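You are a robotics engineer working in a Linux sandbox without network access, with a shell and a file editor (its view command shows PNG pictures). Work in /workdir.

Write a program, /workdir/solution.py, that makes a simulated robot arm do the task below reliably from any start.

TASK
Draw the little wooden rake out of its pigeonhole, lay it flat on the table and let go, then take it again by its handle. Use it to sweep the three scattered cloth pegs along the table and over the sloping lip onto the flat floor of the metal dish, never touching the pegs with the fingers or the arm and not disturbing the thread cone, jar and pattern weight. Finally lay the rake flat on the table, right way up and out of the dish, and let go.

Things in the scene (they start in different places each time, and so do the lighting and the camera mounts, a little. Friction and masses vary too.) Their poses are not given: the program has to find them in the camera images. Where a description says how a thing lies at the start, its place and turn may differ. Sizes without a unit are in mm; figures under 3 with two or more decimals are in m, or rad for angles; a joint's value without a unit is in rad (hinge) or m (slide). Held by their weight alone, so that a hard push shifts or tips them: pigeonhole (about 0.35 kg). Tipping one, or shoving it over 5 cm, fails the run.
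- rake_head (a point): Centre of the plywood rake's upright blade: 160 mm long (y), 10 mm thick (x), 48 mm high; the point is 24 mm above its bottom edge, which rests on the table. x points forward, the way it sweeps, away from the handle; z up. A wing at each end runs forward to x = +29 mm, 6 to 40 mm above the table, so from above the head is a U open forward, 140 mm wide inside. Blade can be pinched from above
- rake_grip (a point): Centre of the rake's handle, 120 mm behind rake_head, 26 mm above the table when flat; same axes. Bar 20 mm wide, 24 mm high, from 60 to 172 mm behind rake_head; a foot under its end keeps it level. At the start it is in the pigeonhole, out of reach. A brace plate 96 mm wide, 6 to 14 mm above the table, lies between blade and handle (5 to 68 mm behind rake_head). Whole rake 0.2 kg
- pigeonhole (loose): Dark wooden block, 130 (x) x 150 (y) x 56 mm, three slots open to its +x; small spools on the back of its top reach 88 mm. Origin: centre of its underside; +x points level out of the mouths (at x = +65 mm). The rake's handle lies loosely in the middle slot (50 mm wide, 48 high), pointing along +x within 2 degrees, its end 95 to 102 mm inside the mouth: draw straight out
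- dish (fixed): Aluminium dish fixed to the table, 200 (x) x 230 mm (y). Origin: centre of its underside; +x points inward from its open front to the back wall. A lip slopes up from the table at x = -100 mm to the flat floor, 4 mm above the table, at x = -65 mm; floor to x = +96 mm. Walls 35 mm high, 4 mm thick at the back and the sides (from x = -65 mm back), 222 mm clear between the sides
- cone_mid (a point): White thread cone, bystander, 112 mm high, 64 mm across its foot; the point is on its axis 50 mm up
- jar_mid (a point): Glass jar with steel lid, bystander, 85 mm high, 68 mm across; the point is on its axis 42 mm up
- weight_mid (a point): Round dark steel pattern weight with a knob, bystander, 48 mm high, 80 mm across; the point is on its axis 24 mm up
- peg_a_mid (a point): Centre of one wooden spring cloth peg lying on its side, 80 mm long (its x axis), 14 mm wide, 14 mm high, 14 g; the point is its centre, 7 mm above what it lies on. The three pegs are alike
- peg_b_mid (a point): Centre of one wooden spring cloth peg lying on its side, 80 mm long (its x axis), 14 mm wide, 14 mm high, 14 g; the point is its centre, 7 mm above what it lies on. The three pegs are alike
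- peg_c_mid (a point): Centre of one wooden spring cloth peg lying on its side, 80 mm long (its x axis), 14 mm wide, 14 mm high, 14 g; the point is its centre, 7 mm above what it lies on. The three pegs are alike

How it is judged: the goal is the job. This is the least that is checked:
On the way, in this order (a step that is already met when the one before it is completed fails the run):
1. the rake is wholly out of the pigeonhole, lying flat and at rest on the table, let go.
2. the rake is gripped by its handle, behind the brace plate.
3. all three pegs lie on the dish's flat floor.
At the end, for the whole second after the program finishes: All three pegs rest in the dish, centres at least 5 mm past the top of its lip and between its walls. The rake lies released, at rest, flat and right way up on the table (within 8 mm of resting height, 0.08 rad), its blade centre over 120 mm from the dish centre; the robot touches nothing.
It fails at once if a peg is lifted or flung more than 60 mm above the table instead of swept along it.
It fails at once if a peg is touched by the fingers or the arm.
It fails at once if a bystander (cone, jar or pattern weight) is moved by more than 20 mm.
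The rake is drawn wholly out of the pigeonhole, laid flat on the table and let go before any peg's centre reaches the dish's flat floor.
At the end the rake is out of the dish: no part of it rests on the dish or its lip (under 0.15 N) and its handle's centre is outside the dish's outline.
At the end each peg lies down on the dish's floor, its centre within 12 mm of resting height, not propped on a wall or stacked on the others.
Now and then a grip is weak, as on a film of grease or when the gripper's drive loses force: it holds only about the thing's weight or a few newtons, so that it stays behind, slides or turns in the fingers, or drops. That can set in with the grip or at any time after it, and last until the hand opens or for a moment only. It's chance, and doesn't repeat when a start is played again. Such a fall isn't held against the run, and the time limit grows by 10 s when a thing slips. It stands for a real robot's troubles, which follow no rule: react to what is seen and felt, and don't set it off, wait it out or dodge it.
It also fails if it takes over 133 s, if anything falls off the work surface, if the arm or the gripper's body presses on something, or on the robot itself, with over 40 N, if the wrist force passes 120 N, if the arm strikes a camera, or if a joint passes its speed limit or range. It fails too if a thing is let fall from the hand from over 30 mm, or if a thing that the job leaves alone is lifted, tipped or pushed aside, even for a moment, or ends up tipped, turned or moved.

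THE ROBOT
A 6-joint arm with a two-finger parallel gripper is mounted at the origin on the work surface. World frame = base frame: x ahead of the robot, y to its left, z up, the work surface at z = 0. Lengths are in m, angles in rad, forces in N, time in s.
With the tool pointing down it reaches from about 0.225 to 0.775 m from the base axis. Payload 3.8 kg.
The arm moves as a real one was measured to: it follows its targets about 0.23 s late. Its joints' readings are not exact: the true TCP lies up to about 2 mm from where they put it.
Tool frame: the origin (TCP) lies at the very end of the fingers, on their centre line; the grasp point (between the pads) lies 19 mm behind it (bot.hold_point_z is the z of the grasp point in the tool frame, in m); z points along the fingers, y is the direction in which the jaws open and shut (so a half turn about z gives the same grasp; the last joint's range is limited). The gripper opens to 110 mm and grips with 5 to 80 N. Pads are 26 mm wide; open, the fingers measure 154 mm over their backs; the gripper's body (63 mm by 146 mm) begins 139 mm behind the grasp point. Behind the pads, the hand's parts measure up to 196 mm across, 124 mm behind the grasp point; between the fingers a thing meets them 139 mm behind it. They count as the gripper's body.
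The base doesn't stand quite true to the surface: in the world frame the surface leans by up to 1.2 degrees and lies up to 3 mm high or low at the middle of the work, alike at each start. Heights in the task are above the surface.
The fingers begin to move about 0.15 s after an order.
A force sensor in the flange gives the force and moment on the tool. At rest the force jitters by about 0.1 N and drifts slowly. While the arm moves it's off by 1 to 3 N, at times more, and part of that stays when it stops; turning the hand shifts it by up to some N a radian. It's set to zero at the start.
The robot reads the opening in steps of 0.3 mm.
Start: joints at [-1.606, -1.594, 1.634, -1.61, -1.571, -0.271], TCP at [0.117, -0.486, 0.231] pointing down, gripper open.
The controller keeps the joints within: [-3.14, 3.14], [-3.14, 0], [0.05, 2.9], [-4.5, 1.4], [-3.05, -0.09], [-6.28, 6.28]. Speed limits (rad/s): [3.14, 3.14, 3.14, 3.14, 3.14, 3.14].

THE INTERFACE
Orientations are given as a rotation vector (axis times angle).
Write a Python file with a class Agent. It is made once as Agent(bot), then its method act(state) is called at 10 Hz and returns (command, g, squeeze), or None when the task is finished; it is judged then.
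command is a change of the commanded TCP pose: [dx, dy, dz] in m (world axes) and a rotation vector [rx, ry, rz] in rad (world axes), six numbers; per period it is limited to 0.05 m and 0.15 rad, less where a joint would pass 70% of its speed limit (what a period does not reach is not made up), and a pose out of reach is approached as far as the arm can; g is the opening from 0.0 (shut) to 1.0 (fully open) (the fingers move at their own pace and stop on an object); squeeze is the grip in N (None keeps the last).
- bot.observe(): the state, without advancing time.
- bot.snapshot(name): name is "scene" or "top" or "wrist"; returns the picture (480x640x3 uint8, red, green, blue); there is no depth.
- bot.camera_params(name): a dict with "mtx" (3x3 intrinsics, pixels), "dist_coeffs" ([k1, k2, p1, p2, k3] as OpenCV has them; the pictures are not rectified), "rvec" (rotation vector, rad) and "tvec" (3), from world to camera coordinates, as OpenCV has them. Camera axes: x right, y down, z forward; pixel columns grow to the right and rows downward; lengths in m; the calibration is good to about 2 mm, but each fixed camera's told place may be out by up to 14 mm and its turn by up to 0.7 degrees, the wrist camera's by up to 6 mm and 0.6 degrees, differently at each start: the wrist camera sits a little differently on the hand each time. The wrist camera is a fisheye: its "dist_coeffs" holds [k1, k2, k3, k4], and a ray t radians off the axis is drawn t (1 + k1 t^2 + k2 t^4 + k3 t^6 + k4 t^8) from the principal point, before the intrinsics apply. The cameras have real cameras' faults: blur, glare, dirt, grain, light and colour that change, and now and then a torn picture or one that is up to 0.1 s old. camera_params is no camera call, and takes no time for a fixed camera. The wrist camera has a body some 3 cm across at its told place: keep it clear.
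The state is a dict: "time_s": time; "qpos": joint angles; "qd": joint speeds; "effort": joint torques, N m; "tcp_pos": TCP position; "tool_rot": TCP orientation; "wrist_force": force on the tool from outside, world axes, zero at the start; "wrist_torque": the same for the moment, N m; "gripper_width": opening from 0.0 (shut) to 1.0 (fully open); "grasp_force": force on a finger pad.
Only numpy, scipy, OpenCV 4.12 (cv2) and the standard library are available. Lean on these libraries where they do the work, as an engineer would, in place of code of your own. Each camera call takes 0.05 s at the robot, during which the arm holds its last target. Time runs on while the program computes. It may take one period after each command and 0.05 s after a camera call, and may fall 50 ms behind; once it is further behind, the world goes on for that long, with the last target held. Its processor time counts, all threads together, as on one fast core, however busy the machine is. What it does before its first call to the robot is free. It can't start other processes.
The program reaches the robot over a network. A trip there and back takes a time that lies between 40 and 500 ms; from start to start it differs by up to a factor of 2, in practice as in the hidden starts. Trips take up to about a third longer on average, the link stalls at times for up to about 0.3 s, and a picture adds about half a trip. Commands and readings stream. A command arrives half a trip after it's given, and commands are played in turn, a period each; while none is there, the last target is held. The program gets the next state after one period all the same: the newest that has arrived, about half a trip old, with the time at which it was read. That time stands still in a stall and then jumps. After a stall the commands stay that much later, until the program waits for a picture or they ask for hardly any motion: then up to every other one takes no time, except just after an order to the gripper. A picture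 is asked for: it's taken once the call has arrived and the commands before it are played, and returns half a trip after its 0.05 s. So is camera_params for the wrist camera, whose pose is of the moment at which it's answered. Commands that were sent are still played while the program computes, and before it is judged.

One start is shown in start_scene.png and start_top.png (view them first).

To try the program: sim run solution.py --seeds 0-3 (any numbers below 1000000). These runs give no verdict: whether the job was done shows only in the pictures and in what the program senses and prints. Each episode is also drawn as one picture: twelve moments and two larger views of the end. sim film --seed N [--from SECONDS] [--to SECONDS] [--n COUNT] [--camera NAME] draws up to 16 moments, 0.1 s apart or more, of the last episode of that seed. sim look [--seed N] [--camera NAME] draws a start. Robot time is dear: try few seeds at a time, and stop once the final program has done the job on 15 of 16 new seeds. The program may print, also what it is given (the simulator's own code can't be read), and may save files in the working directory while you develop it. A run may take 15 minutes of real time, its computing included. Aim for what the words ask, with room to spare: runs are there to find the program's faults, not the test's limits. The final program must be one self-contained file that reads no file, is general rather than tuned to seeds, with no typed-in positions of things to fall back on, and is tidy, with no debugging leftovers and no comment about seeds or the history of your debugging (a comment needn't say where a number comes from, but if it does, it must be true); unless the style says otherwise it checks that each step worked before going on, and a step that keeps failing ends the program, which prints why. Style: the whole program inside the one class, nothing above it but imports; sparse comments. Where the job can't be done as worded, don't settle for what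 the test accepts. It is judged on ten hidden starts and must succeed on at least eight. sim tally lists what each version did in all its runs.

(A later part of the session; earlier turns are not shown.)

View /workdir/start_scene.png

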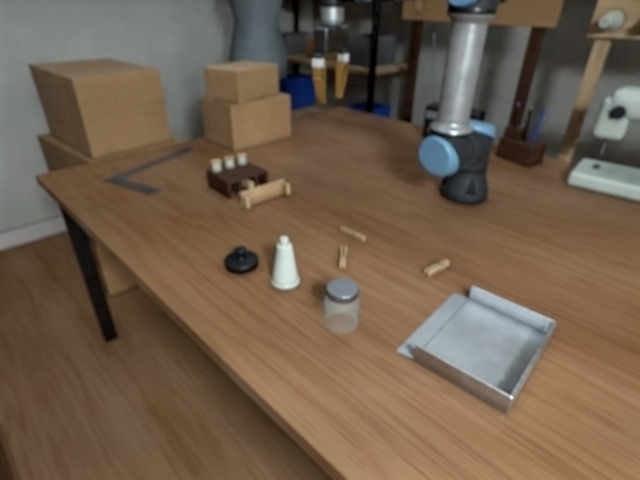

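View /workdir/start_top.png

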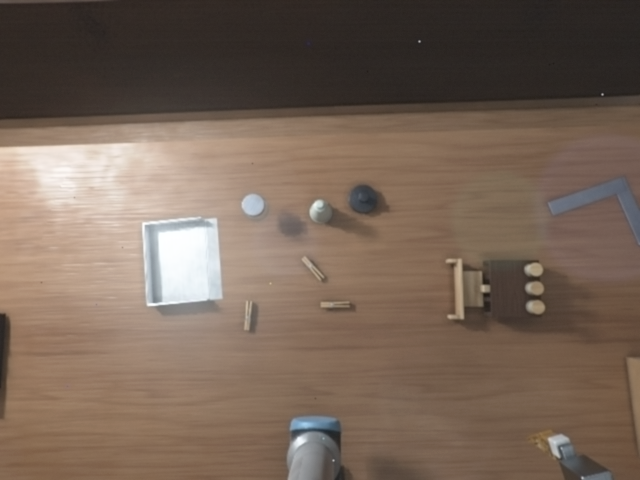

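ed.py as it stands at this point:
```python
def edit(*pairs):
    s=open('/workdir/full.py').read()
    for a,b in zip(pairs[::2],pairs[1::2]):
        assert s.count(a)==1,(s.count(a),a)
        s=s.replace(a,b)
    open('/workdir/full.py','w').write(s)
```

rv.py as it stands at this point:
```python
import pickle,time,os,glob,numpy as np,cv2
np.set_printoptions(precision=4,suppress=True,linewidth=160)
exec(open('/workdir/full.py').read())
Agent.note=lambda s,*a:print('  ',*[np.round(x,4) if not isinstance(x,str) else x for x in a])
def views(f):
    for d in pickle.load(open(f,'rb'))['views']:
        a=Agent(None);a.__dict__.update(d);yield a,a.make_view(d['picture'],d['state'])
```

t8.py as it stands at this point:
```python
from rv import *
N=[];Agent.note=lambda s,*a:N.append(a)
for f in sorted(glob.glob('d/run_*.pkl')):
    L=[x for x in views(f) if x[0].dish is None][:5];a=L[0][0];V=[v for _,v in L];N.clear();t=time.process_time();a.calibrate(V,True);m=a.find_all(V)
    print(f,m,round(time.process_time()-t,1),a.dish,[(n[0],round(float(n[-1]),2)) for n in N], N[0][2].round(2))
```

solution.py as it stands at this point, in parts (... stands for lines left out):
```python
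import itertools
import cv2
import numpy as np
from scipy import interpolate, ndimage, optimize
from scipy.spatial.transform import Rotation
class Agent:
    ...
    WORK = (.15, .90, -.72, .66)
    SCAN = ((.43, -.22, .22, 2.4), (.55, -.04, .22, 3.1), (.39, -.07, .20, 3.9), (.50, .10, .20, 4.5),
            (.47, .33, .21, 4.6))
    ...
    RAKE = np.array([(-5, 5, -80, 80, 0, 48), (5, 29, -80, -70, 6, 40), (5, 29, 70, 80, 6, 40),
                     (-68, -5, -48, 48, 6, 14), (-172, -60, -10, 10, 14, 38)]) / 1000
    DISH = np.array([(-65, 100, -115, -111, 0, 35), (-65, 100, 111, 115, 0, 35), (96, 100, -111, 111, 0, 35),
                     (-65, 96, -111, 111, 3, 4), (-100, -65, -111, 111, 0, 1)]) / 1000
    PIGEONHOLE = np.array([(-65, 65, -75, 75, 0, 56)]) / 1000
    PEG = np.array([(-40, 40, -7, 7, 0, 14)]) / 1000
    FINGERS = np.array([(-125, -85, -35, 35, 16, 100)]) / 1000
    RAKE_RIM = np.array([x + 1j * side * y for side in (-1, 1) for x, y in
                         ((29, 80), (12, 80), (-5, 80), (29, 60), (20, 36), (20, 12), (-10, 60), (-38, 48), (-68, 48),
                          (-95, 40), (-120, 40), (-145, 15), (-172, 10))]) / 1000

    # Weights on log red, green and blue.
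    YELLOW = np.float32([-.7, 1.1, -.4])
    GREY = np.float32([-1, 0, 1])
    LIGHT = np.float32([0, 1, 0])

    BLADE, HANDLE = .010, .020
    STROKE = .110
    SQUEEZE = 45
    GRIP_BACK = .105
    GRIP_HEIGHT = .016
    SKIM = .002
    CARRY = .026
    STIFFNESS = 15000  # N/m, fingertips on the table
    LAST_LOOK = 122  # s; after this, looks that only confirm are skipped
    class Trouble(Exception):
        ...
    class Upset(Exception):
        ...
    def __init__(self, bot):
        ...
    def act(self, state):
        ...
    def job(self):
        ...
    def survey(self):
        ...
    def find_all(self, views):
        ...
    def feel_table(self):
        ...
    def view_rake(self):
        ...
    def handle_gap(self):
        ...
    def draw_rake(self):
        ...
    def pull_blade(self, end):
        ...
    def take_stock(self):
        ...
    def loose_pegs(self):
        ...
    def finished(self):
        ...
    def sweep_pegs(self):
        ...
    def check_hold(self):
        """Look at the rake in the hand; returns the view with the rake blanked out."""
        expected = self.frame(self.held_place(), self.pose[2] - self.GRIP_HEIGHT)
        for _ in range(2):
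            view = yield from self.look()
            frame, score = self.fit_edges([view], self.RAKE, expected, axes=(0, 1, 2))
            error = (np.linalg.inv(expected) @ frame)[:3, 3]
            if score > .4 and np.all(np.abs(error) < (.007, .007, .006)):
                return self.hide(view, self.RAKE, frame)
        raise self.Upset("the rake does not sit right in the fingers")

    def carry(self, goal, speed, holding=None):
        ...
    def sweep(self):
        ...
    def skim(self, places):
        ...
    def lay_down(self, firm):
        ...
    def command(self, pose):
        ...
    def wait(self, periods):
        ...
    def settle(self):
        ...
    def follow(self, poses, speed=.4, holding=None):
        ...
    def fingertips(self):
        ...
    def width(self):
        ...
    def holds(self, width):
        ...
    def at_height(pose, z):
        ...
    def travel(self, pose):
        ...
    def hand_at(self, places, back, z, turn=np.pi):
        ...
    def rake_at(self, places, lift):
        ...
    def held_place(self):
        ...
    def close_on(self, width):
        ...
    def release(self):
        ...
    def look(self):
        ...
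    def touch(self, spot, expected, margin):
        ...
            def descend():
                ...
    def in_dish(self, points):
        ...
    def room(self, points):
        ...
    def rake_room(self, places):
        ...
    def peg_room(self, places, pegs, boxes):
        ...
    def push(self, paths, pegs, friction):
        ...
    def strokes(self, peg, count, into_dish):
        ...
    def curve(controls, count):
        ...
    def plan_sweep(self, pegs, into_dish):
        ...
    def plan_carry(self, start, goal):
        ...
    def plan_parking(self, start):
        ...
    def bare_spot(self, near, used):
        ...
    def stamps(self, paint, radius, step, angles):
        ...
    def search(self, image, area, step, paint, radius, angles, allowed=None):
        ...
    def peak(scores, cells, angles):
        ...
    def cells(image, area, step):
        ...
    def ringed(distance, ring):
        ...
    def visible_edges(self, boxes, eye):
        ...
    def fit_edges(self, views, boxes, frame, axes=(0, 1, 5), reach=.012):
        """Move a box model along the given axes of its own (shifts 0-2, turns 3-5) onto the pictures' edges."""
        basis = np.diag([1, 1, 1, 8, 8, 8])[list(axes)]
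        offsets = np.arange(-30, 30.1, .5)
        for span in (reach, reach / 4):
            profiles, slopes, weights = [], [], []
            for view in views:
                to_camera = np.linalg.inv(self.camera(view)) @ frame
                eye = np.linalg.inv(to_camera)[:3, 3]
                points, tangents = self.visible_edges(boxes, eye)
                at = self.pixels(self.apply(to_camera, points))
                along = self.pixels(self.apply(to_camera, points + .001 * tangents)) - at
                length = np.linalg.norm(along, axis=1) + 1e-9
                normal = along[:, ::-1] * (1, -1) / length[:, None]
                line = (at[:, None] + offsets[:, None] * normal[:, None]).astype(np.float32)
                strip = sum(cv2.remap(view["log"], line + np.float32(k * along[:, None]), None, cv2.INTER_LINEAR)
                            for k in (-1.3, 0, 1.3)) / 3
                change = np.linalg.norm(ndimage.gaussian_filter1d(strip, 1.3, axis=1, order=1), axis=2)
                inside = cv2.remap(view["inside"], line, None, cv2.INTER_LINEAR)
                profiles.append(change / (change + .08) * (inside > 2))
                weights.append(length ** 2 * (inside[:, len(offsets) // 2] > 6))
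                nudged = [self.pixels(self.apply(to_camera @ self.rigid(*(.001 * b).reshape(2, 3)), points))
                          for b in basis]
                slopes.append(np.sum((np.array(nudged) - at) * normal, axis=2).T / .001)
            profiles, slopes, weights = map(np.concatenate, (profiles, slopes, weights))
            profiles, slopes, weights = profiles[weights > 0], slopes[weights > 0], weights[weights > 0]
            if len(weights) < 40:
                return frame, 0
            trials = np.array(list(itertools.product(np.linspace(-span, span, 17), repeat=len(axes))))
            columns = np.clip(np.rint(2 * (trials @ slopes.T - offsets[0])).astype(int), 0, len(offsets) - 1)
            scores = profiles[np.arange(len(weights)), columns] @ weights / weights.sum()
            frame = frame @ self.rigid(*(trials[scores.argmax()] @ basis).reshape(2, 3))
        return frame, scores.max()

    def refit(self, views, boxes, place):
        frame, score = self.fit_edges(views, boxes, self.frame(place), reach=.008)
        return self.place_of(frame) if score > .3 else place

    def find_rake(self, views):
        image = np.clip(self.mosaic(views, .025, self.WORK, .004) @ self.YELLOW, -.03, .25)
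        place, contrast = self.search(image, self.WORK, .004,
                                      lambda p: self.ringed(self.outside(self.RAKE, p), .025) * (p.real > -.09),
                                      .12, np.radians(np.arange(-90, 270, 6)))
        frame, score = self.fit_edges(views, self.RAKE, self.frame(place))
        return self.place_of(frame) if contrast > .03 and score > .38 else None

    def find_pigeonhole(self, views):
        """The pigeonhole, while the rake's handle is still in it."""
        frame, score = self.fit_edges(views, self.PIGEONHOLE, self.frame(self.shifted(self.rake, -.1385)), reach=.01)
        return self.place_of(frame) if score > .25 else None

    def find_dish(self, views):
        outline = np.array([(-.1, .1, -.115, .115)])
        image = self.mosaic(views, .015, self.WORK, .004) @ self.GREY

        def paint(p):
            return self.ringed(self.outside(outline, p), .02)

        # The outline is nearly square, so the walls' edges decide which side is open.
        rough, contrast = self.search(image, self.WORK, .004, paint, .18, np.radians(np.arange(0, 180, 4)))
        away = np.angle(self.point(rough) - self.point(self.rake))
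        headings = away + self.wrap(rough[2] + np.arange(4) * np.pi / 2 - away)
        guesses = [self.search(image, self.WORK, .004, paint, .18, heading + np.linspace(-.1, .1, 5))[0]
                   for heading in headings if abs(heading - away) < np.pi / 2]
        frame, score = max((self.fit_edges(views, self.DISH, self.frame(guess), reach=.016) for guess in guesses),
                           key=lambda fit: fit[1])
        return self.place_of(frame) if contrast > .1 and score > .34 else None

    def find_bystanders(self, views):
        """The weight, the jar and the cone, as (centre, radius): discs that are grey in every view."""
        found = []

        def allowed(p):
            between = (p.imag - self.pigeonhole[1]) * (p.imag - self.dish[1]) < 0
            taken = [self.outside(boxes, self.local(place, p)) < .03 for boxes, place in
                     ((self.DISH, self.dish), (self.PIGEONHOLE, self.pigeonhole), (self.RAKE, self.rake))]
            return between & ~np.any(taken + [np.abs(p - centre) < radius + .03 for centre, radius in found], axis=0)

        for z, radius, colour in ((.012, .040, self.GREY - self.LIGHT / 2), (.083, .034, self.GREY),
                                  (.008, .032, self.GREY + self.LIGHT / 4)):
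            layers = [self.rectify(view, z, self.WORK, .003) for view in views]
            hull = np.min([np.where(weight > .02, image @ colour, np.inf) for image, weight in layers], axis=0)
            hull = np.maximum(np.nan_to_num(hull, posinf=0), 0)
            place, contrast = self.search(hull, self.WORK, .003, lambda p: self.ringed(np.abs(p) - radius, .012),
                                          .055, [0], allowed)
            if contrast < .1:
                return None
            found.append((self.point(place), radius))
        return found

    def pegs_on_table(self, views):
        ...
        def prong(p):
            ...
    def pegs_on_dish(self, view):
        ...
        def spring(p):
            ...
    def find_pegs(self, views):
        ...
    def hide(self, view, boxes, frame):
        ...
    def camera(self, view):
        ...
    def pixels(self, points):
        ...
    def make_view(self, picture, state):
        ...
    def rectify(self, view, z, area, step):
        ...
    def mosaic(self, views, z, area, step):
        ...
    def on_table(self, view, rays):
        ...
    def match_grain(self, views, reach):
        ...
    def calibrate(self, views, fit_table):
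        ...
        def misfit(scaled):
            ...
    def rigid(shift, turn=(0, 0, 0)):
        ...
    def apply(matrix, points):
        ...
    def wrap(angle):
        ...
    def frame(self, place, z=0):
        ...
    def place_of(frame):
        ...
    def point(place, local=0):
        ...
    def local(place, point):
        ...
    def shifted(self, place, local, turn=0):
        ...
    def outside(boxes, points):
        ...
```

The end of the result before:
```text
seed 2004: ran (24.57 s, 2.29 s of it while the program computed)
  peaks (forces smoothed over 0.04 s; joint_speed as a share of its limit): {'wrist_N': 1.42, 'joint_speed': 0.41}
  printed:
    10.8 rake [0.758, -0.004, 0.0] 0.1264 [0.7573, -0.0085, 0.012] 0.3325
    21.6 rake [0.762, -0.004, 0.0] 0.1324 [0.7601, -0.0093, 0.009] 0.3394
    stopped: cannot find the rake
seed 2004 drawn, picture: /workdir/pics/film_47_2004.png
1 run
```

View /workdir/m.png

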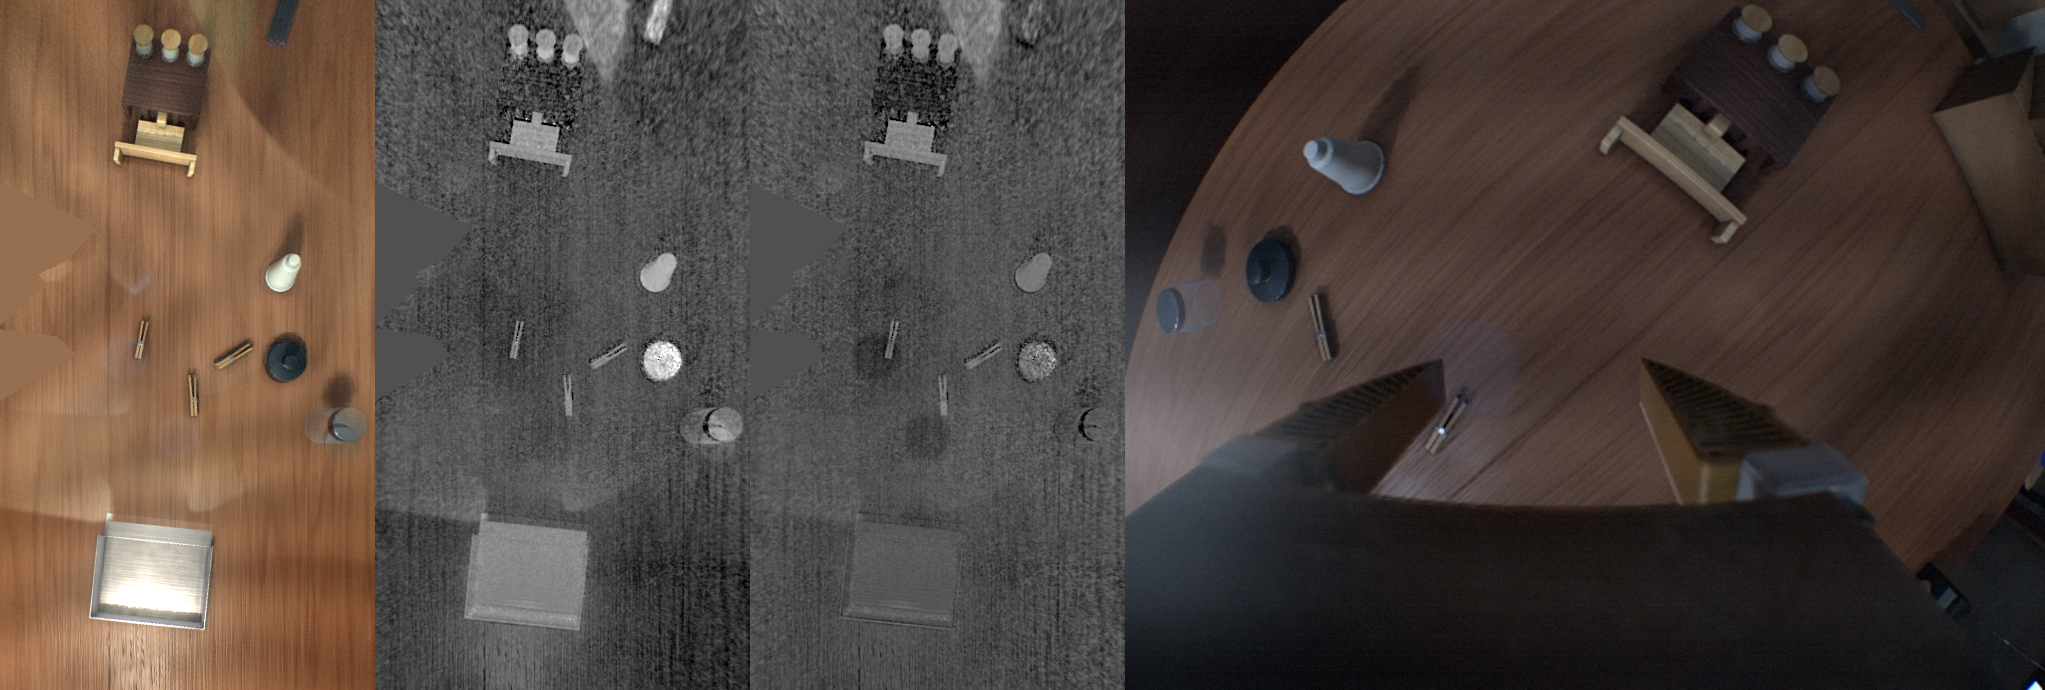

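```bash
cd /workdir; export OMP_NUM_THREADS=1; python3 - <<'E'
from ed import edit
s=open('full.py').read()
edit(s[s.index("    def find_rake"):s.index("    def find_pigeonhole")],'''    def find_rake(self, views):
        """The yellowish patch whose edges best fit the rake."""
        image = np.clip(self.mosaic(views, .025, self.WORK, .004) @ self.YELLOW, -.03, .15)
        fits = []
        for _ in range(4):
            guess, _ = self.search(image, self.WORK, .004,
                                   lambda p: self.ringed(self.outside(self.RAKE, p), .025) * (p.real > -.09),
                                   .12, np.radians(np.arange(0, 360, 6)))
            fits.append(self.fit_edges(views, self.RAKE, self.frame(guess)))
            self.note("rake", guess, self.place_of(fits[-1][0]), fits[-1][1])
            if fits[-1][1] > .52:
                break
            image[self.outside(self.RAKE, self.local(guess, self.cells(image, self.WORK, .004))) < 0] = 0
        frame, score = max(fits, key=lambda fit: fit[1])
        return self.place_of(frame) if score > .38 else None

''','np.float32([-.7, 1.1, -.4])','np.float32([-.5, 1, -.5])')
E
cat > t9.py <<'E'
from rv import *
from multiprocessing import Pool
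N=[];Agent.note=lambda s,*a:N.append(a)
def deg(im,m,g):
    x=im.astype('f4')
    if m=='dim': x=x*.5*g.uniform(.85,1.15,3)+g.normal(0,3,x.shape)
    if m=='bright': x=x*1.45*g.uniform(.9,1.1,3)
    if m=='veil':
        r,c=np.indices(x.shape[:2]);x=x*.85+(15+60*np.exp(-((r-g.uniform(0,300))**2+(c-g.uniform(100,540))**2)/2/110**2))[...,None]
    if m=='blur': x=cv2.GaussianBlur(x,None,1.1)+g.normal(0,3,x.shape)
    return np.clip(x,0,255).astype('u1')
def job(f):
    R=pickle.load(open(f,'rb'))['views'];D=[d for d in R if d['dish'] is None][:5];out=[];g=np.random.default_rng(len(f)+len(R))
    for m in ('none','dim','bright','veil','blur'):
        a=Agent(None);a.__dict__.update(D[0]);V=[a.make_view(deg(d['picture'],m,g),d['state']) for d in D]
        N.clear();a.calibrate(V,True);miss=a.find_all(V)
        if not miss:
            P=np.r_[a.point(a.rake),a.point(a.pigeonhole),a.point(a.dish,-.1),[c for c,_ in a.bystanders],a.point(a.pegs)]
            if m=='none': ref=P
            e=np.abs(ref[:,None]-P).min(1)*1e3
        z=[a.apply(a.table,np.array(p))[2]*1e3-(-4.3+15.6*(p[0]-.5)+9.6*p[1]) for p in ((.62,.22,0),(.42,.22,0),(.5,-.25,0))]
        if miss or e.max()>6 or m=='none' or z[0]<-5 or abs(z[2]-z[1])>5: out.append(f"{f[6:-4]} {m} {miss or e.round()} z{np.round(z,1)} "+' '.join(f'{n[0][0]}{n[-1]:.2f}' for n in N))
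        for k,d in enumerate(R):
            if k>5 and d['dish'] is not None and abs(d['pose'][2]-.19)<.001 and abs(a.local(d['rake'],complex(*d['pose'][:2]))+.09)<.002:
                b=Agent(None);b.__dict__.update(d);N.clear();r=b.find_rake([b.make_view(deg(d['picture'],m,g),d['state'])])
                if r is None or np.hypot(*(r-d['rake'])[:2])>.012 or len(N)>1: out.append(f"   rake view {k} {m} {None if r is None else (r-d['rake']).round(3)} {[round(float(n[-1]),2) for n in N]}")
    return out
with Pool(4) as p:
    for o in p.map(job,sorted(glob.glob('d/run_*.pkl'))): print('\n'.join(o))
E
python3 t9.py
```

```text
multiprocessing.pool.RemoteTraceback: 
"""
Traceback (most recent call last):
  File "/workdir/t9.py", line 20, in job
    e=np.abs(ref[:,None]-P).min(1)*1e3
             ^^^
UnboundLocalError: cannot access local variable 'ref' where it is not associated with a value
"""

The above exception was the direct cause of the following exception:

Traceback (most recent call last):
  File "/workdir/t9.py", line 29, in <module>
    for o in p.map(job,sorted(glob.glob('d/run_*.pkl'))): print('\n'.join(o))
             ~~~~~^^^^^^^^^^^^^^^^^^^^^^^^^^^^^^^^^^^^^^
UnboundLocalError: cannot access local variable 'ref' where it is not associated with a value
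```

```bash
cd /workdir; export OMP_NUM_THREADS=1; sed -i "s/if m=='none': ref=P/if ref is None: ref=P/; s/out=\[\];g=/out=[];ref=None;g=/" t9.py; python3 t9.py
```

```text
1 none [0. 0. 0. 0. 0. 0. 0. 0. 0.] z[3.4 4.4 1.2] r0.65 p0.62 d0.64 b0.83 b0.63 b0.38 p0.51 p0.51 p0.50
1 veil [  0.   1.   1.   0.   3. 103.   1.   2.   2.] z[4.1 4.6 0.4] r0.57 p0.44 d0.53 b0.49 b0.25 b0.15 p0.47 p0.45 p0.37
1004 none rake z[3.9 4.3 4.2] r0.32 r0.25 r0.19 r0.19
   rake view 14 none None [0.31, 0.25, 0.19, 0.23]
1004 dim rake z[3.4 4.3 4. ] r0.35 r0.33 r0.23 r0.33
1004 bright rake z[2.7 3.  4.6] r0.15 r0.14 r0.13 r0.14
   rake view 6 bright None [0.17, 0.14, 0.27, 0.19]
   rake view 9 bright None [0.19, 0.18, 0.2, 0.28]
   rake view 14 bright None [0.23, 0.17, 0.17, 0.15]
1004 blur rake z[3.5 4.  3.9] r0.31 r0.24 r0.22 r0.20
1005 none [0. 0. 0. 0. 0. 0. 0. 0. 0.] z[3.9 3.6 3.4] r0.63 p0.57 d0.52 b1.24 b0.52 b0.35 p0.49 p0.49 p0.46
   rake view 9 dim [0.003 0.012 0.002] [0.29, 0.53]
1005 blur rake z[4.3 3.8 3.9] r0.36 r0.23 r0.34 r0.29
   rake view 9 blur [0.    0.    0.005] [0.23, 0.73]
11 none rake z[1.5 1.8 1.8] r0.32 r0.29 r0.23 r0.33
   rake view 10 none [-0.02   0.001  0.006] [0.53]
11 bright rake z[1.  1.5 1.6] r0.13 r0.32 r0.29 r0.11
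   rake view 10 bright [-0.021  0.001  0.012] [0.54]
11 veil [ 1.  2.  2.  0.  0.  0.  2.  2. 10.] z[1.6 1.9 1.9] r0.50 r0.24 r0.10 r0.11 p0.42 d0.52 b0.66 b0.42 b0.34 p0.47 p0.41 p0.33
11 blur rake z[2.3 2.3 1. ] r0.30 r0.28 r0.30 r0.25
   rake view 10 blur [0.    0.    0.003] [0.26, 0.69]
15 none [0. 0. 0. 0. 0. 0. 0. 0. 0.] z[4.8 5.6 3.3] r0.63 p0.55 d0.56 b0.83 b0.40 b0.29 p0.46 p0.43 p0.38
15 bright rake z[3.  3.5 3.7] r0.16 r0.09 r0.22 r0.10
   rake view 6 bright None [0.33, 0.2, 0.22, 0.22]
15 veil [0. 0. 2. 0. 3. 3. 0. 8. 0.] z[3.9 4.9 3.6] r0.55 p0.43 d0.50 b0.46 b0.27 b0.17 p0.41 p0.36 p0.34
15 blur [0. 1. 1. 0. 3. 0. 0. 6. 3.] z[4.5 5.4 3.4] r0.57 p0.48 d0.47 b0.82 b0.40 b0.28 p0.33 p0.31 p0.28
16 none [0. 0. 0. 0. 0. 0. 0. 0. 0.] z[2.9 3.9 4. ] r0.59 p0.58 d0.60 b0.66 b0.51 b0.34 p0.45 p0.42 p0.38
   rake view 7 none [0.053 0.094 0.299] [0.74]
   rake view 7 dim [0.053 0.094 0.299] [0.74]
   rake view 7 bright None [0.32, 0.15, 0.23, 0.15]
   rake view 7 veil [0.053 0.094 0.299] [0.61]
   rake view 7 blur [0.053 0.094 0.299] [0.67]
2 none [0. 0. 0. 0. 0. 0. 0. 0. 0.] z[2.5 2.8 1.8] r0.58 p0.47 d0.50 b0.88 b0.49 b0.42 p0.47 p0.42 p0.35
   rake view 8 none [-0.027  0.069 -0.145] [0.72]
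   rake view 8 dim [-0.027  0.07  -0.142] [0.71]
   rake view 8 bright [-0.027  0.07  -0.145] [0.72]
   rake view 8 veil [-0.027  0.07  -0.145] [0.62]
   rake view 8 blur [-0.027  0.07  -0.148] [0.66]
20 none [0. 0. 0. 0. 0. 0. 0. 0. 0.] z[3.3 3.7 3.4] r0.65 p0.57 d0.67 b1.34 b0.70 b0.48 p0.55 p0.50 p0.45
20 blur [2. 6. 3. 6. 4. 3. 2. 2. 2.] z[6.3 3.7 3. ] r0.60 p0.53 d0.56 b1.33 b0.69 b0.49 p0.45 p0.38 p0.31
2004 none [0. 0. 0. 0. 0. 0. 0. 0. 0.] z[0.8 1.4 2.9] r0.59 p0.47 d0.56 b0.82 b0.51 b0.49 p0.48 p0.41 p0.34
2004 dim [1. 3. 2. 4. 0. 3. 4. 2. 2.] z[-2.   0.8  6.1] r0.57 p0.49 d0.57 b0.72 b0.45 b0.43 p0.47 p0.38 p0.32
22 none [0. 0. 0. 0. 0. 0. 0. 0. 0.] z[1.8 0.3 0.1] r0.66 p0.61 d0.60 b1.49 b0.57 b0.69 p0.56 p0.51 p0.45
22 dim [211.  88.   3.   3.   7.   3.   2.   2.   1.] z[ 3.8 -0.1 -0.1] r0.43 r0.40 r0.39 r0.47 p0.46 d0.60 b1.14 b0.43 b0.58 p0.56 p0.47 p0.45
29 none [0. 0. 0. 0. 0. 0. 0. 0. 0.] z[1.9 2.  0.6] r0.46 r0.42 r0.35 r0.36 p0.43 d0.48 b1.05 b0.59 b0.57 p0.45 p0.42 p0.39
   rake view 10 none [ 0.209 -0.108  0.994] [0.41, 0.35, 0.28, 0.35]
29 dim [26. 10.  4.  3.  0.  0.  0.  0.  0.] z[-0.4  1.1  4.7] r0.45 r0.43 r0.39 r0.38 p0.43 d0.48 b0.95 b0.55 b0.53 p0.45 p0.41 p0.38
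   rake view 10 dim [ 0.221 -0.123  1.171] [0.4, 0.37, 0.36, 0.29]
29 bright [147. 244.   3.   3.   4.   3.   0.   2.   2.] z[3.  2.6 1.6] r0.45 r0.40 r0.36 r0.48 p0.37 d0.45 b1.08 b0.61 b0.59 p0.46 p0.40 p0.38
   rake view 10 bright [ 0.212 -0.115  1.024] [0.42, 0.33, 0.42, 0.37]
29 veil [ 98. 178.   2.   3.   4.   0.   2.   1.   4.] z[2.9 2.7 1.5] r0.56 p0.45 d0.46 b0.75 b0.40 b0.35 p0.36 p0.35 p0.32
29 blur rake z[3.7 3.9 1.3] r0.30 r0.38 r0.30 r0.22
   rake view 10 blur [ 0.011 -0.232 -3.123] [0.31, 0.29, 0.22, 0.45]
3 none [0. 0. 0. 0. 0. 0. 0. 0. 0.] z[4.6 4.5 3.6] r0.58 p0.53 d0.61 b1.20 b0.54 b0.37 p0.51 p0.43 p0.42
   rake view 8 none [ 0.    -0.02   0.005] [0.8]
   rake view 8 dim [-0.    -0.02   0.005] [0.79]
   rake view 8 bright [ 0.    -0.02   0.005] [0.81]
3 veil [1. 1. 1. 3. 6. 0. 6. 3. 1.] z[5.2 4.7 4.1] r0.53 p0.45 d0.53 b0.45 b0.29 b0.24 p0.41 p0.38 p0.38
   rake view 8 veil [-0.    -0.02   0.005] [0.74]
3 blur rake z[5.5 5.9 2.6] r0.36 r0.37 r0.31 r0.23
   rake view 8 blur [-0.    -0.02   0.008] [0.73]
30 none [0. 0. 0. 0. 0. 0. 0. 0. 0.] z[2.5 2.6 2.1] r0.65 p0.57 d0.59 b0.82 b0.59 b0.35 p0.51 p0.41 p0.39
   rake view 6 none [ 0.015 -0.122  0.003] [0.74]
30 dim [55. 92.  2.  3.  4.  3.  0.  2.  2.] z[2.2 2.3 3.8] r0.41 r0.41 r0.38 r0.37 p0.33 d0.58 b0.78 b0.55 b0.32 p0.49 p0.40 p0.37
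   rake view 6 dim [ 0.05  -0.171 -2.157] [0.41, 0.39, 0.37, 0.27]
   rake view 6 bright [ 0.055 -0.175 -2.073] [0.41, 0.4, 0.22, 0.25]
30 veil [1. 1. 4. 0. 3. 0. 2. 2. 6.] z[3.  3.9 1.7] r0.56 p0.46 d0.52 b0.58 b0.43 b0.19 p0.43 p0.33 p0.28
   rake view 6 veil [ 0.015 -0.122  0.003] [0.6]
   rake view 6 blur [ 0.015 -0.122  0.006] [0.65]
33 none rake z[1.4 1.1 0.5] r0.36 r0.26 r0.23 r0.26
33 bright rake z[1.3 0.9 0.3] r0.37 r0.25 r0.24 r0.27
33 blur rake z[2.6 1.4 0.1] r0.36 r0.26 r0.25 r0.27
4 none [0. 0. 0. 0. 0. 0. 0. 0. 0.] z[ 1.8  1.1 -2.9] r0.60 p0.56 d0.48 b1.10 b0.50 b0.25 p0.49 p0.44 p0.42
9 none [0. 0. 0. 0. 0. 0. 0. 0. 0.] z[4.7 5.6 2.4] r0.62 p0.49 d0.53 b0.91 b0.44 b0.33 p0.47 p0.43 p0.41
   rake view 6 none [ 0.032 -0.118  0.009] [0.71]
   rake view 6 dim [ 0.032 -0.118  0.009] [0.71]
   rake view 6 bright [ 0.032 -0.118  0.009] [0.7]
   rake view 6 veil [ 0.032 -0.118  0.009] [0.65]
   rake view 6 blur [ 0.032 -0.118  0.015] [0.62]
```

```bash
cd /workdir; export OMP_NUM_THREADS=1; cat > t10.py <<'E'
exec(open('t9.py').read().split('def job')[0])
def feats(m):
    R,G,B=m.transpose(2,0,1);c=np.clip
    y=-.7*R+1.1*G-.4*B
    return dict(old=c(y,-.03,.25),oldG=c(y+.1*G,-.03,.25),oldG2=c(y+.2*G,-.03,.3),
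      gr=c(G-R+.2*G,0,.3),grpen=c(G-R+.2*G-np.maximum(B-G,0),0,.3),
      lit=c(y,-.03,.2)*c(2*G+1.5,0,1),mix=c(y+.2*c(G,-1,.3),0,.2),mix2=c(y,0,.15)+.15*c(G,-.4,.4))
def job(f):
    R=pickle.load(open(f,'rb'))['views'];D=[d for d in R if d['dish'] is None][:5];out=[];g=np.random.default_rng(len(f)+len(R))
    sets=[D]+[[d] for k,d in enumerate(R) if k>4 and d['dish'] is not None and abs(d['pose'][2]-.19)<.001 and abs(Agent.local(d['rake'],complex(*d['pose'][:2]))+.09)<.002][::-1][:3]
    for S in sets:
        a=Agent(None);a.__dict__.update(S[0]);V=[a.make_view(d['picture'],d['state']) for d in S]
        if len(S)>1: a.calibrate(V,True)
        a.YELLOW=np.float32([-.7,1.2,-.4]);T=a.find_rake(V);assert N[-1][-1]>.52,(f,N[-1])
        K=list(a.stamps(lambda p:a.ringed(a.outside(a.RAKE,p),.025)*(p.real>-.09),.12,.004,np.radians(np.arange(0,360,6))))
        for m in ('none','dim','bright','veil','blur'):
            M=a.mosaic([a.make_view(deg(d['picture'],m,g),d['state']) for d in S],.025,a.WORK,.004)
            dist=np.abs(a.cells(M,a.WORK,.004)-a.point(T));da=np.abs(a.wrap(np.radians(np.arange(0,360,6))-T[2]))[:,None,None]
            r={}
            for n,im in feats(M).items():
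                sc=np.array([cv2.filter2D(im,-1,k) for k in K]);r[n]=sc[(dist<.011)&(da<.09)].max()/sc[(dist>.04)|(da>.6)].max()
                if sc[(dist<.011)&(da<.09)].max()<sc.max(): r[n]=min(r[n],.999)
            out.append(r)
    return out
with Pool(4) as p: O=sum(p.map(job,sorted(glob.glob('d/run_*.pkl'))),[])
for n in O[0]:
    v=np.array([o[n] for o in O]);print(n,len(v),(v<1).sum(),np.percentile(v,[0,2,10,50]))
E
time python3 t10.py
```

```text
old 280 16 [0.4384 0.8181 1.1019 1.2321]
oldG 280 30 [0.5116 0.7852 0.9928 1.2713]
oldG2 280 46 [0.5618 0.6738 0.8428 1.2411]
gr 280 50 [0.3926 0.6385 0.8885 1.2163]
grpen 280 36 [0.1759 0.6436 0.8384 1.2993]
lit 280 18 [0.3646 0.8288 1.0901 1.2582]
mix 280 30 [0.4054 0.7851 0.9652 1.2744]
mix2 280 10 [0.5914 0.9622 1.1126 1.2758]

real	2m19.201s
user	8m1.223s
sys	0m1.351s
```

```bash
cd /workdir; export OMP_NUM_THREADS=1; python3 - <<'E'
from ed import edit
s=open('full.py').read()
edit(s[s.index("    def find_rake"):s.index("    def find_pigeonhole")],'''    def find_rake(self, views):
        """Of the light, yellowish patches, the one whose edges fit the rake."""
        colours = self.mosaic(views, .025, self.WORK, .004)
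        cells, yellow, light = self.cells(colours, self.WORK, .004), colours @ self.YELLOW, colours @ self.LIGHT
        cues = [yellow.clip(0, .15) + .15 * light.clip(-.4, .4), yellow.clip(-.03, .2) * (2 * light + 1.5).clip(0, 1)]
        fits = []
        for cue in cues * 3:
            guess, _ = self.search(cue, self.WORK, .004,
                                   lambda p: self.ringed(self.outside(self.RAKE, p), .025) * (p.real > -.09),
                                   .12, np.radians(np.arange(0, 360, 6)))
            fits.append(self.fit_edges(views, self.RAKE, self.frame(guess)))
            self.note("rake", guess, self.place_of(fits[-1][0]), fits[-1][1])
            if fits[-1][1] > .3:
                break
            cue[self.outside(self.RAKE[:4], self.local(guess, cells)) < 0] = 0
        frame, score = max(fits, key=lambda fit: fit[1])
        return self.place_of(frame) if score > .18 else None

''','np.float32([-.5, 1, -.5])','np.float32([-.7, 1.1, -.4])',
'''                profiles.append(change / (change + .08) * (inside > 2))
''','''                strength = change / (change + .08) * (inside > 2)
                profiles.append(strength - strength.mean(axis=1, keepdims=True))
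''',
'if score > .3 else place','if score > .1 else place','if score > .25 else None','if score > .08 else None','contrast > .1 and score > .34','contrast > .1 and score > .12','if score > .4 and np.all','if score > .15 and np.all',
'''onto the pictures' edges."""''','''onto the pictures' edges.

        The score says how far the edges found stand out from their surroundings.
        """''',
s[s.index("        for z, radius, colour in"):s.index("            place, contrast = self.search(hull")],
'''        def section(z, colour):
            layers = [self.rectify(view, z, self.WORK, .003) for view in views]
            least = np.min([np.where(weight > .02, image @ colour, np.inf) for image, weight in layers], axis=0)
            return np.maximum(np.nan_to_num(least, posinf=0), 0)

        white = self.GREY + self.LIGHT / 2
        under_waist = cv2.dilate(cv2.blur(section(.045, white), (7, 7)), np.ones((23, 23)))
        for hull, radius in ((section(.012, self.GREY - self.LIGHT / 2), .040), (section(.083, self.GREY), .034),
                             (np.minimum(section(.008, white), under_waist), .032)):
''')
s=open('t9.py').read()
s=s.replace("if r is None or np.hypot(*(r-d['rake'])[:2])>.012 or len(N)>1:","if m=='none': d['true']=r\n                if r is None or np.hypot(*(r-d['true'])[:2])>.003 or len(N)>1:").replace("(r-d['rake']).round","(r-d['true']).round").replace("or m=='none' or","or m=='none' or len(N)>9 or").replace("        for k,d in enumerate(R):","        if not miss: ST.append([n[-1] for n in N[-8:-3]])\n        for k,d in enumerate(R):").replace("    return out\n","""    H=[]
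    for d in R:
        if d['pose'][2]<.05:
            b=Agent(None);b.__dict__.update(d);H.append(b.fit_edges([b.make_view(d['picture'],d['state'])],b.RAKE,b.frame(b.held_place(),.026),axes=(0,1,2))[1])
    return out+['      min p,d,by '+str(np.min(ST,0).round(2))+' hold '+str(np.round(H,2))]
""").replace("out=[];","out=[];ST=[];")
open('t9.py','w').write(s)
E
python3 t9.py | sed 's/\[0. 0. 0. 0. 0. 0. 0. 0. 0.\]//'
```

```text
1 none  z[3.4 4.4 1.2] r0.36 p0.33 d0.40 b0.83 b0.63 b0.35 p0.51 p0.51 p0.50
1 dim [1. 2. 1. 3. 3. 3. 2. 6. 3.] z[3.  3.9 2.9] r0.30 r0.30 r0.08 r0.07 r0.08 r0.07 p0.20 d0.31 b0.71 b0.59 b0.29 p0.51 p0.51 p0.50
1 veil [  0.   1.   1.   0.   3. 103.   1.   2.   2.] z[4.1 4.6 0.4] r0.36 p0.26 d0.36 b0.49 b0.25 b0.20 p0.47 p0.45 p0.37
1 blur [1. 1. 1. 3. 3. 0. 2. 3. 1.] z[2.6 3.  2.5] r0.28 r0.28 r0.08 r0.09 r0.08 r0.07 p0.23 d0.31 b0.80 b0.64 b0.32 p0.43 p0.43 p0.40
      min p,d,by [0.2  0.31 0.49 0.25 0.2 ] hold [0.45 0.42 0.39 0.41 0.45 0.4 ]
1004 none  z[3.9 4.3 4.2] r0.33 p0.26 d0.27 b0.88 b0.54 b0.28 p0.46 p0.45 p0.41
1004 bright [ 1.  1. 12.  3.  3.  0.  1. 11.  3.] z[2.7 3.  4.6] r0.32 p0.25 d0.17 b0.75 b0.38 b0.16 p0.38 p0.38 p0.29
   rake view 6 bright None [0.04, 0.04, 0.06, 0.06, 0.03, 0.08]
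   rake view 9 bright None [0.04, 0.02, 0.07, 0.04, 0.04, 0.06]
   rake view 14 bright [ 0.014 -0.002 -3.139] [0.05, 0.06, 0.19, 0.03, 0.09, 0.02]
1004 blur [0. 0. 3. 3. 0. 3. 1. 2. 5.] z[3.5 4.  3.9] r0.28 r0.28 r0.06 r0.07 r0.09 r0.04 p0.19 d0.21 b0.86 b0.53 b0.28 p0.34 p0.32 p0.30
      min p,d,by [0.19 0.17 0.64 0.38 0.14] hold [0.4  0.26 0.35 0.32]
1005 none  z[3.9 3.6 3.4] r0.36 p0.29 d0.35 b1.24 b0.52 b0.31 p0.49 p0.48 p0.46
1005 veil [  1.   1.   1.   3.   4. 150.   2.   2.   1.] z[4.1 3.5 3.7] r0.35 p0.22 d0.32 b0.70 b0.26 b0.19 p0.42 p0.42 p0.37
   rake view 9 veil [ 0.     0.    -0.006] [0.06, 0.47]
   rake view 14 veil [0. 0. 0.] [0.08, 0.49]
1005 blur [1. 1. 1. 3. 4. 3. 2. 2. 3.] z[4.3 3.8 3.9] r0.29 r0.29 r0.04 r0.04 r0.06 r0.06 p0.21 d0.28 b1.20 b0.52 b0.32 p0.40 p0.37 p0.33
      min p,d,by [0.18 0.28 0.7  0.26 0.19] hold [0.42 0.32 0.41 0.34]
11 none  z[1.5 1.8 1.8] r0.31 p0.25 d0.36 b0.91 b0.59 b0.53 p0.51 p0.44 p0.35
11 dim [1. 2. 2. 0. 3. 0. 2. 1. 9.] z[1.1 2.1 2.8] r0.28 r0.28 r0.12 r0.12 r0.05 r0.10 p0.19 d0.33 b0.84 b0.56 b0.50 p0.51 p0.43 p0.35
11 bright [ 1.  0.  1.  3.  3.  3.  2.  0. 12.] z[1.  1.5 1.6] r0.29 r0.30 r0.08 r0.02 r0.12 r0.09 p0.25 d0.29 b0.92 b0.54 b0.52 p0.47 p0.40 p0.36
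11 blur [ 1.  0.  2.  0.  3.  3.  0.  5. 12.] z[2.3 2.3 1. ] r0.26 r0.27 r0.12 r0.09 r0.04 r0.10 p0.19 d0.28 b0.88 b0.59 b0.52 p0.37 p0.32 p0.30
      min p,d,by [0.19 0.28 0.66 0.42 0.32] hold [0.41 0.29 0.38 0.31]
15 none  z[4.8 5.6 3.3] r0.38 p0.29 d0.38 b0.83 b0.40 b0.25 p0.46 p0.43 p0.38
15 bright rake z[3.  3.5 3.7] r0.09 r0.07 r0.04 r0.01 r0.07 r0.02
15 veil [0. 0. 2. 0. 3. 0. 0. 8. 0.] z[3.9 4.9 3.6] r0.37 p0.25 d0.36 b0.46 b0.27 b0.13 p0.41 p0.36 p0.34
15 blur [0. 1. 1. 0. 3. 0. 0. 6. 3.] z[4.5 5.4 3.4] r0.31 p0.22 d0.29 b0.82 b0.40 b0.25 p0.33 p0.31 p0.28
      min p,d,by [0.22 0.29 0.46 0.27 0.13] hold [0.39 0.31 0.39 0.34]
16 none  z[2.9 3.9 4. ] r0.34 p0.31 d0.39 b0.66 b0.51 b0.30 p0.44 p0.42 p0.38
16 dim [1. 2. 1. 0. 0. 0. 0. 5. 4.] z[2.8 4.  5.5] r0.27 r0.27 r0.07 r0.07 r0.06 r0.08 p0.21 d0.34 b0.60 b0.46 b0.30 p0.47 p0.42 p0.38
16 blur [0. 0. 1. 0. 0. 0. 2. 0. 4.] z[3.  4.4 4.6] r0.26 r0.26 r0.08 r0.07 r0.06 r0.05 p0.23 d0.30 b0.66 b0.50 b0.31 p0.33 p0.29 p0.27
      min p,d,by [0.21 0.3  0.5  0.3  0.17] hold [0.45 0.35 0.41 0.36 0.42 0.36]
2 none  z[2.5 2.8 1.8] r0.35 p0.24 d0.34 b0.88 b0.49 b0.41 p0.47 p0.42 p0.35
   rake view 8 dim [-0.     0.     0.003] [0.05, 0.4]
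2 blur [1. 1. 3. 0. 3. 0. 0. 4. 6.] z[3.2 3.2 1.7] r0.28 r0.28 r0.07 r0.07 r0.03 r0.08 p0.17 d0.25 b0.88 b0.48 b0.42 p0.32 p0.31 p0.29
   rake view 8 blur [ 0.     0.    -0.003] [0.04, 0.39]
      min p,d,by [0.17 0.25 0.42 0.29 0.3 ] hold [0.42 0.37 0.3  0.38 0.31]
20 none  z[3.3 3.7 3.4] r0.35 p0.24 d0.43 b1.34 b0.70 b0.46 p0.55 p0.50 p0.45
20 dim [1. 5. 1. 3. 0. 0. 2. 1. 3.] z[0.7 3.  4.9] r0.28 r0.28 r0.10 r0.10 r0.08 r0.08 p0.14 d0.34 b1.02 b0.62 b0.42 p0.54 p0.50 p0.42
20 veil [  0.   1.   0.   3.   3. 111.   2.   2.   3.] z[3.8 3.5 3. ] r0.34 p0.20 d0.40 b0.69 b0.41 b0.16 p0.39 p0.34 p0.30
20 blur [2. 6. 3. 6. 4. 3. 2. 2. 2.] z[6.3 3.7 3. ] r0.26 r0.26 r0.09 r0.09 r0.08 r0.10 p0.16 d0.32 b1.33 b0.69 b0.47 p0.45 p0.38 p0.31
      min p,d,by [0.14 0.32 0.69 0.41 0.16] hold [0.41 0.3  0.42 0.35]
2004 none  z[0.8 1.4 2.9] r0.29 r0.29 r0.05 r0.06 r0.06 r0.06 p0.18 d0.39 b0.82 b0.51 b0.56 p0.48 p0.41 p0.34
2004 dim [1. 3. 2. 4. 0. 3. 4. 2. 2.] z[-2.   0.8  6.1] r0.21 r0.21 r0.04 r0.02 r0.04 r0.04 p0.11 d0.34 b0.72 b0.45 b0.48 p0.47 p0.38 p0.32
2004 veil [1. 4. 1. 4. 3. 4. 1. 3. 2.] z[ 0.  -0.1  3.7] r0.27 r0.05 r0.02 r0.06 r0.04 r0.27 p0.14 d0.36 b0.49 b0.30 b0.25 p0.28 p0.28 p0.27
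2004 blur [1. 2. 3. 3. 4. 3. 2. 2. 2.] z[1.8 1.6 3.9] r0.23 r0.23 r0.02 r0.05 r0.04 r0.04 p0.13 d0.29 b0.84 b0.50 b0.54 p0.34 p0.28 p0.28
      min p,d,by [0.11 0.29 0.49 0.3  0.25] hold []
22 none  z[1.8 0.3 0.1] r0.35 p0.26 d0.37 b1.49 b0.57 b0.76 p0.56 p0.51 p0.45
22 dim [2. 2. 3. 3. 7. 3. 5. 3. 2.] z[ 3.8 -0.1 -0.1] r0.26 r0.26 r0.09 r0.10 r0.07 r0.06 p0.14 d0.30 b1.14 b0.43 b0.65 p0.54 p0.48 p0.45
22 blur [2. 3. 2. 3. 4. 3. 2. 0. 5.] z[ 2.9  1.3 -0.1] r0.26 r0.26 r0.08 r0.06 r0.10 r0.06 p0.16 d0.27 b1.43 b0.55 b0.76 p0.46 p0.42 p0.40
      min p,d,by [0.14 0.27 0.78 0.29 0.36] hold [0.41 0.33 0.4  0.32]
29 none  z[1.9 2.  0.6] r0.24 r0.24 r0.10 r0.10 r0.11 r0.11 p0.14 d0.27 b1.05 b0.59 b0.61 p0.46 p0.42 p0.39
29 dim [0. 1. 4. 3. 0. 0. 2. 2. 2.] z[-0.4  1.1  4.7] r0.26 r0.26 r0.05 r0.07 r0.09 r0.05 p0.13 d0.24 b0.95 b0.55 b0.58 p0.44 p0.40 p0.37
29 bright [1. 1. 3. 3. 4. 3. 2. 2. 2.] z[3.  2.6 1.6] r0.27 r0.27 r0.04 r0.04 r0.06 r0.05 p0.15 d0.26 b1.08 b0.61 b0.62 p0.45 p0.39 p0.39
29 veil [1. 1. 2. 3. 4. 0. 2. 1. 4.] z[2.9 2.7 1.5] r0.29 r0.29 r0.05 r0.06 r0.06 r0.10 p0.16 d0.30 b0.75 b0.40 b0.36 p0.36 p0.35 p0.32
29 blur [1. 3. 2. 3. 4. 4. 0. 2. 0.] z[3.7 3.9 1.3] r0.27 r0.27 r0.07 r0.03 r0.08 r0.11 p0.16 d0.28 b1.04 b0.64 b0.61 p0.35 p0.32 p0.23
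      min p,d,by [0.13 0.24 0.75 0.4  0.36] hold [0.3  0.25 0.32 0.28]
3 none  z[4.6 4.5 3.6] r0.32 p0.25 d0.39 b1.20 b0.54 b0.35 p0.51 p0.43 p0.42
3 dim [1. 1. 1. 3. 0. 0. 1. 5. 2.] z[5.7 5.9 3.9] r0.27 r0.27 r0.05 r0.05 r0.08 r0.08 p0.15 d0.33 b1.05 b0.48 b0.32 p0.50 p0.44 p0.41
   rake view 13 dim None [0.12, 0.12, 0.06, 0.13, 0.13, 0.13]
3 veil [1. 1. 1. 3. 6. 9. 6. 3. 1.] z[5.2 4.7 4.1] r0.31 p0.22 d0.36 b0.45 b0.29 b0.25 p0.41 p0.38 p0.38
3 blur [1. 1. 3. 0. 0. 0. 1. 3. 1.] z[5.5 5.9 2.6] r0.26 r0.26 r0.09 r0.08 r0.05 r0.05 p0.17 d0.30 b1.17 b0.54 b0.36 p0.38 p0.36 p0.34
      min p,d,by [0.15 0.3  0.45 0.29 0.25] hold [0.41 0.41 0.35]
30 none  z[2.5 2.6 2.1] r0.32 p0.23 d0.34 b0.82 b0.59 b0.31 p0.51 p0.41 p0.39
30 dim [1. 3. 2. 3. 4. 3. 0. 2. 2.] z[2.2 2.3 3.8] r0.29 r0.29 r0.10 r0.06 r0.08 r0.05 p0.18 d0.31 b0.78 b0.55 b0.27 p0.49 p0.40 p0.36
30 bright [1. 1. 1. 0. 0. 0. 2. 1. 6.] z[2.2 3.1 2.5] r0.31 p0.23 d0.33 b0.86 b0.52 b0.31 p0.50 p0.42 p0.41
30 veil [1. 1. 4. 0. 3. 0. 2. 1. 8.] z[3.  3.9 1.7] r0.31 p0.21 d0.33 b0.58 b0.43 b0.13 p0.43 p0.33 p0.28
30 blur [2. 1. 4. 0. 3. 3. 2. 1. 1.] z[3.2 3.5 2.2] r0.28 r0.28 r0.10 r0.08 r0.07 r0.08 p0.21 d0.30 b0.84 b0.60 b0.31 p0.41 p0.29 p0.29
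      min p,d,by [0.18 0.3  0.58 0.43 0.13] hold [0.36 0.32 0.25 0.36 0.33]
33 none  z[1.4 1.1 0.5] r0.34 p0.26 d0.39 b1.20 b0.64 b0.63 p0.50 p0.49 p0.40
33 dim [1. 2. 1. 0. 3. 3. 0. 2. 3.] z[2.9 2.2 1. ] r0.29 r0.29 r0.05 r0.07 r0.10 r0.03 p0.19 d0.35 b1.08 b0.54 b0.55 p0.47 p0.42 p0.39
33 veil [1. 1. 1. 0. 3. 0. 0. 0. 7.] z[2.1 1.1 0.4] r0.33 p0.24 d0.37 b0.60 b0.30 b0.37 p0.42 p0.41 p0.28
33 blur [1. 2. 4. 0. 4. 3. 0. 2. 8.] z[2.6 1.4 0.1] r0.27 r0.27 r0.13 r0.13 r0.08 r0.05 p0.20 d0.31 b1.20 b0.61 b0.63 p0.36 p0.34 p0.30
      min p,d,by [0.19 0.31 0.6  0.3  0.37] hold [0.42 0.36 0.44 0.38]
4 none  z[ 1.8  1.1 -2.9] r0.35 p0.29 d0.31 b1.10 b0.50 b0.19 p0.49 p0.44 p0.42
4 dim [1. 1. 3. 3. 0. 3. 2. 2. 3.] z[ 1.5  2.1 -2.5] r0.29 r0.29 r0.06 r0.05 r0.08 r0.04 p0.23 d0.26 b0.98 b0.47 b0.18 p0.47 p0.45 p0.42
4 veil bystanders z[ 0.7  0.4 -1.3] r0.34 p0.25 d0.31 b0.74 b0.35 b0.09
4 blur [0. 1. 3. 0. 0. 0. 0. 4. 4.] z[ 0.5 -0.7 -3. ] r0.30 r0.30 r0.05 r0.04 r0.06 r0.02 p0.23 d0.25 b1.07 b0.49 b0.20 p0.37 p0.36 p0.30
      min p,d,by [0.23 0.21 0.98 0.44 0.18] hold [0.44 0.36 0.43 0.37]
9 none  z[4.7 5.6 2.4] r0.37 p0.26 d0.34 b0.91 b0.44 b0.29 p0.47 p0.43 p0.41
9 veil bystanders z[5.2 5.2 2.9] r0.35 p0.22 d0.31 b0.65 b0.25 b0.09
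9 blur [1. 1. 1. 3. 3. 3. 0. 3. 2.] z[5.4 5.2 3.1] r0.30 r0.30 r0.05 r0.08 r0.09 r0.09 p0.19 d0.27 b0.91 b0.42 b0.28 p0.33 p0.33 p0.30
      min p,d,by [0.19 0.27 0.85 0.39 0.25] hold [0.42 0.35]
```

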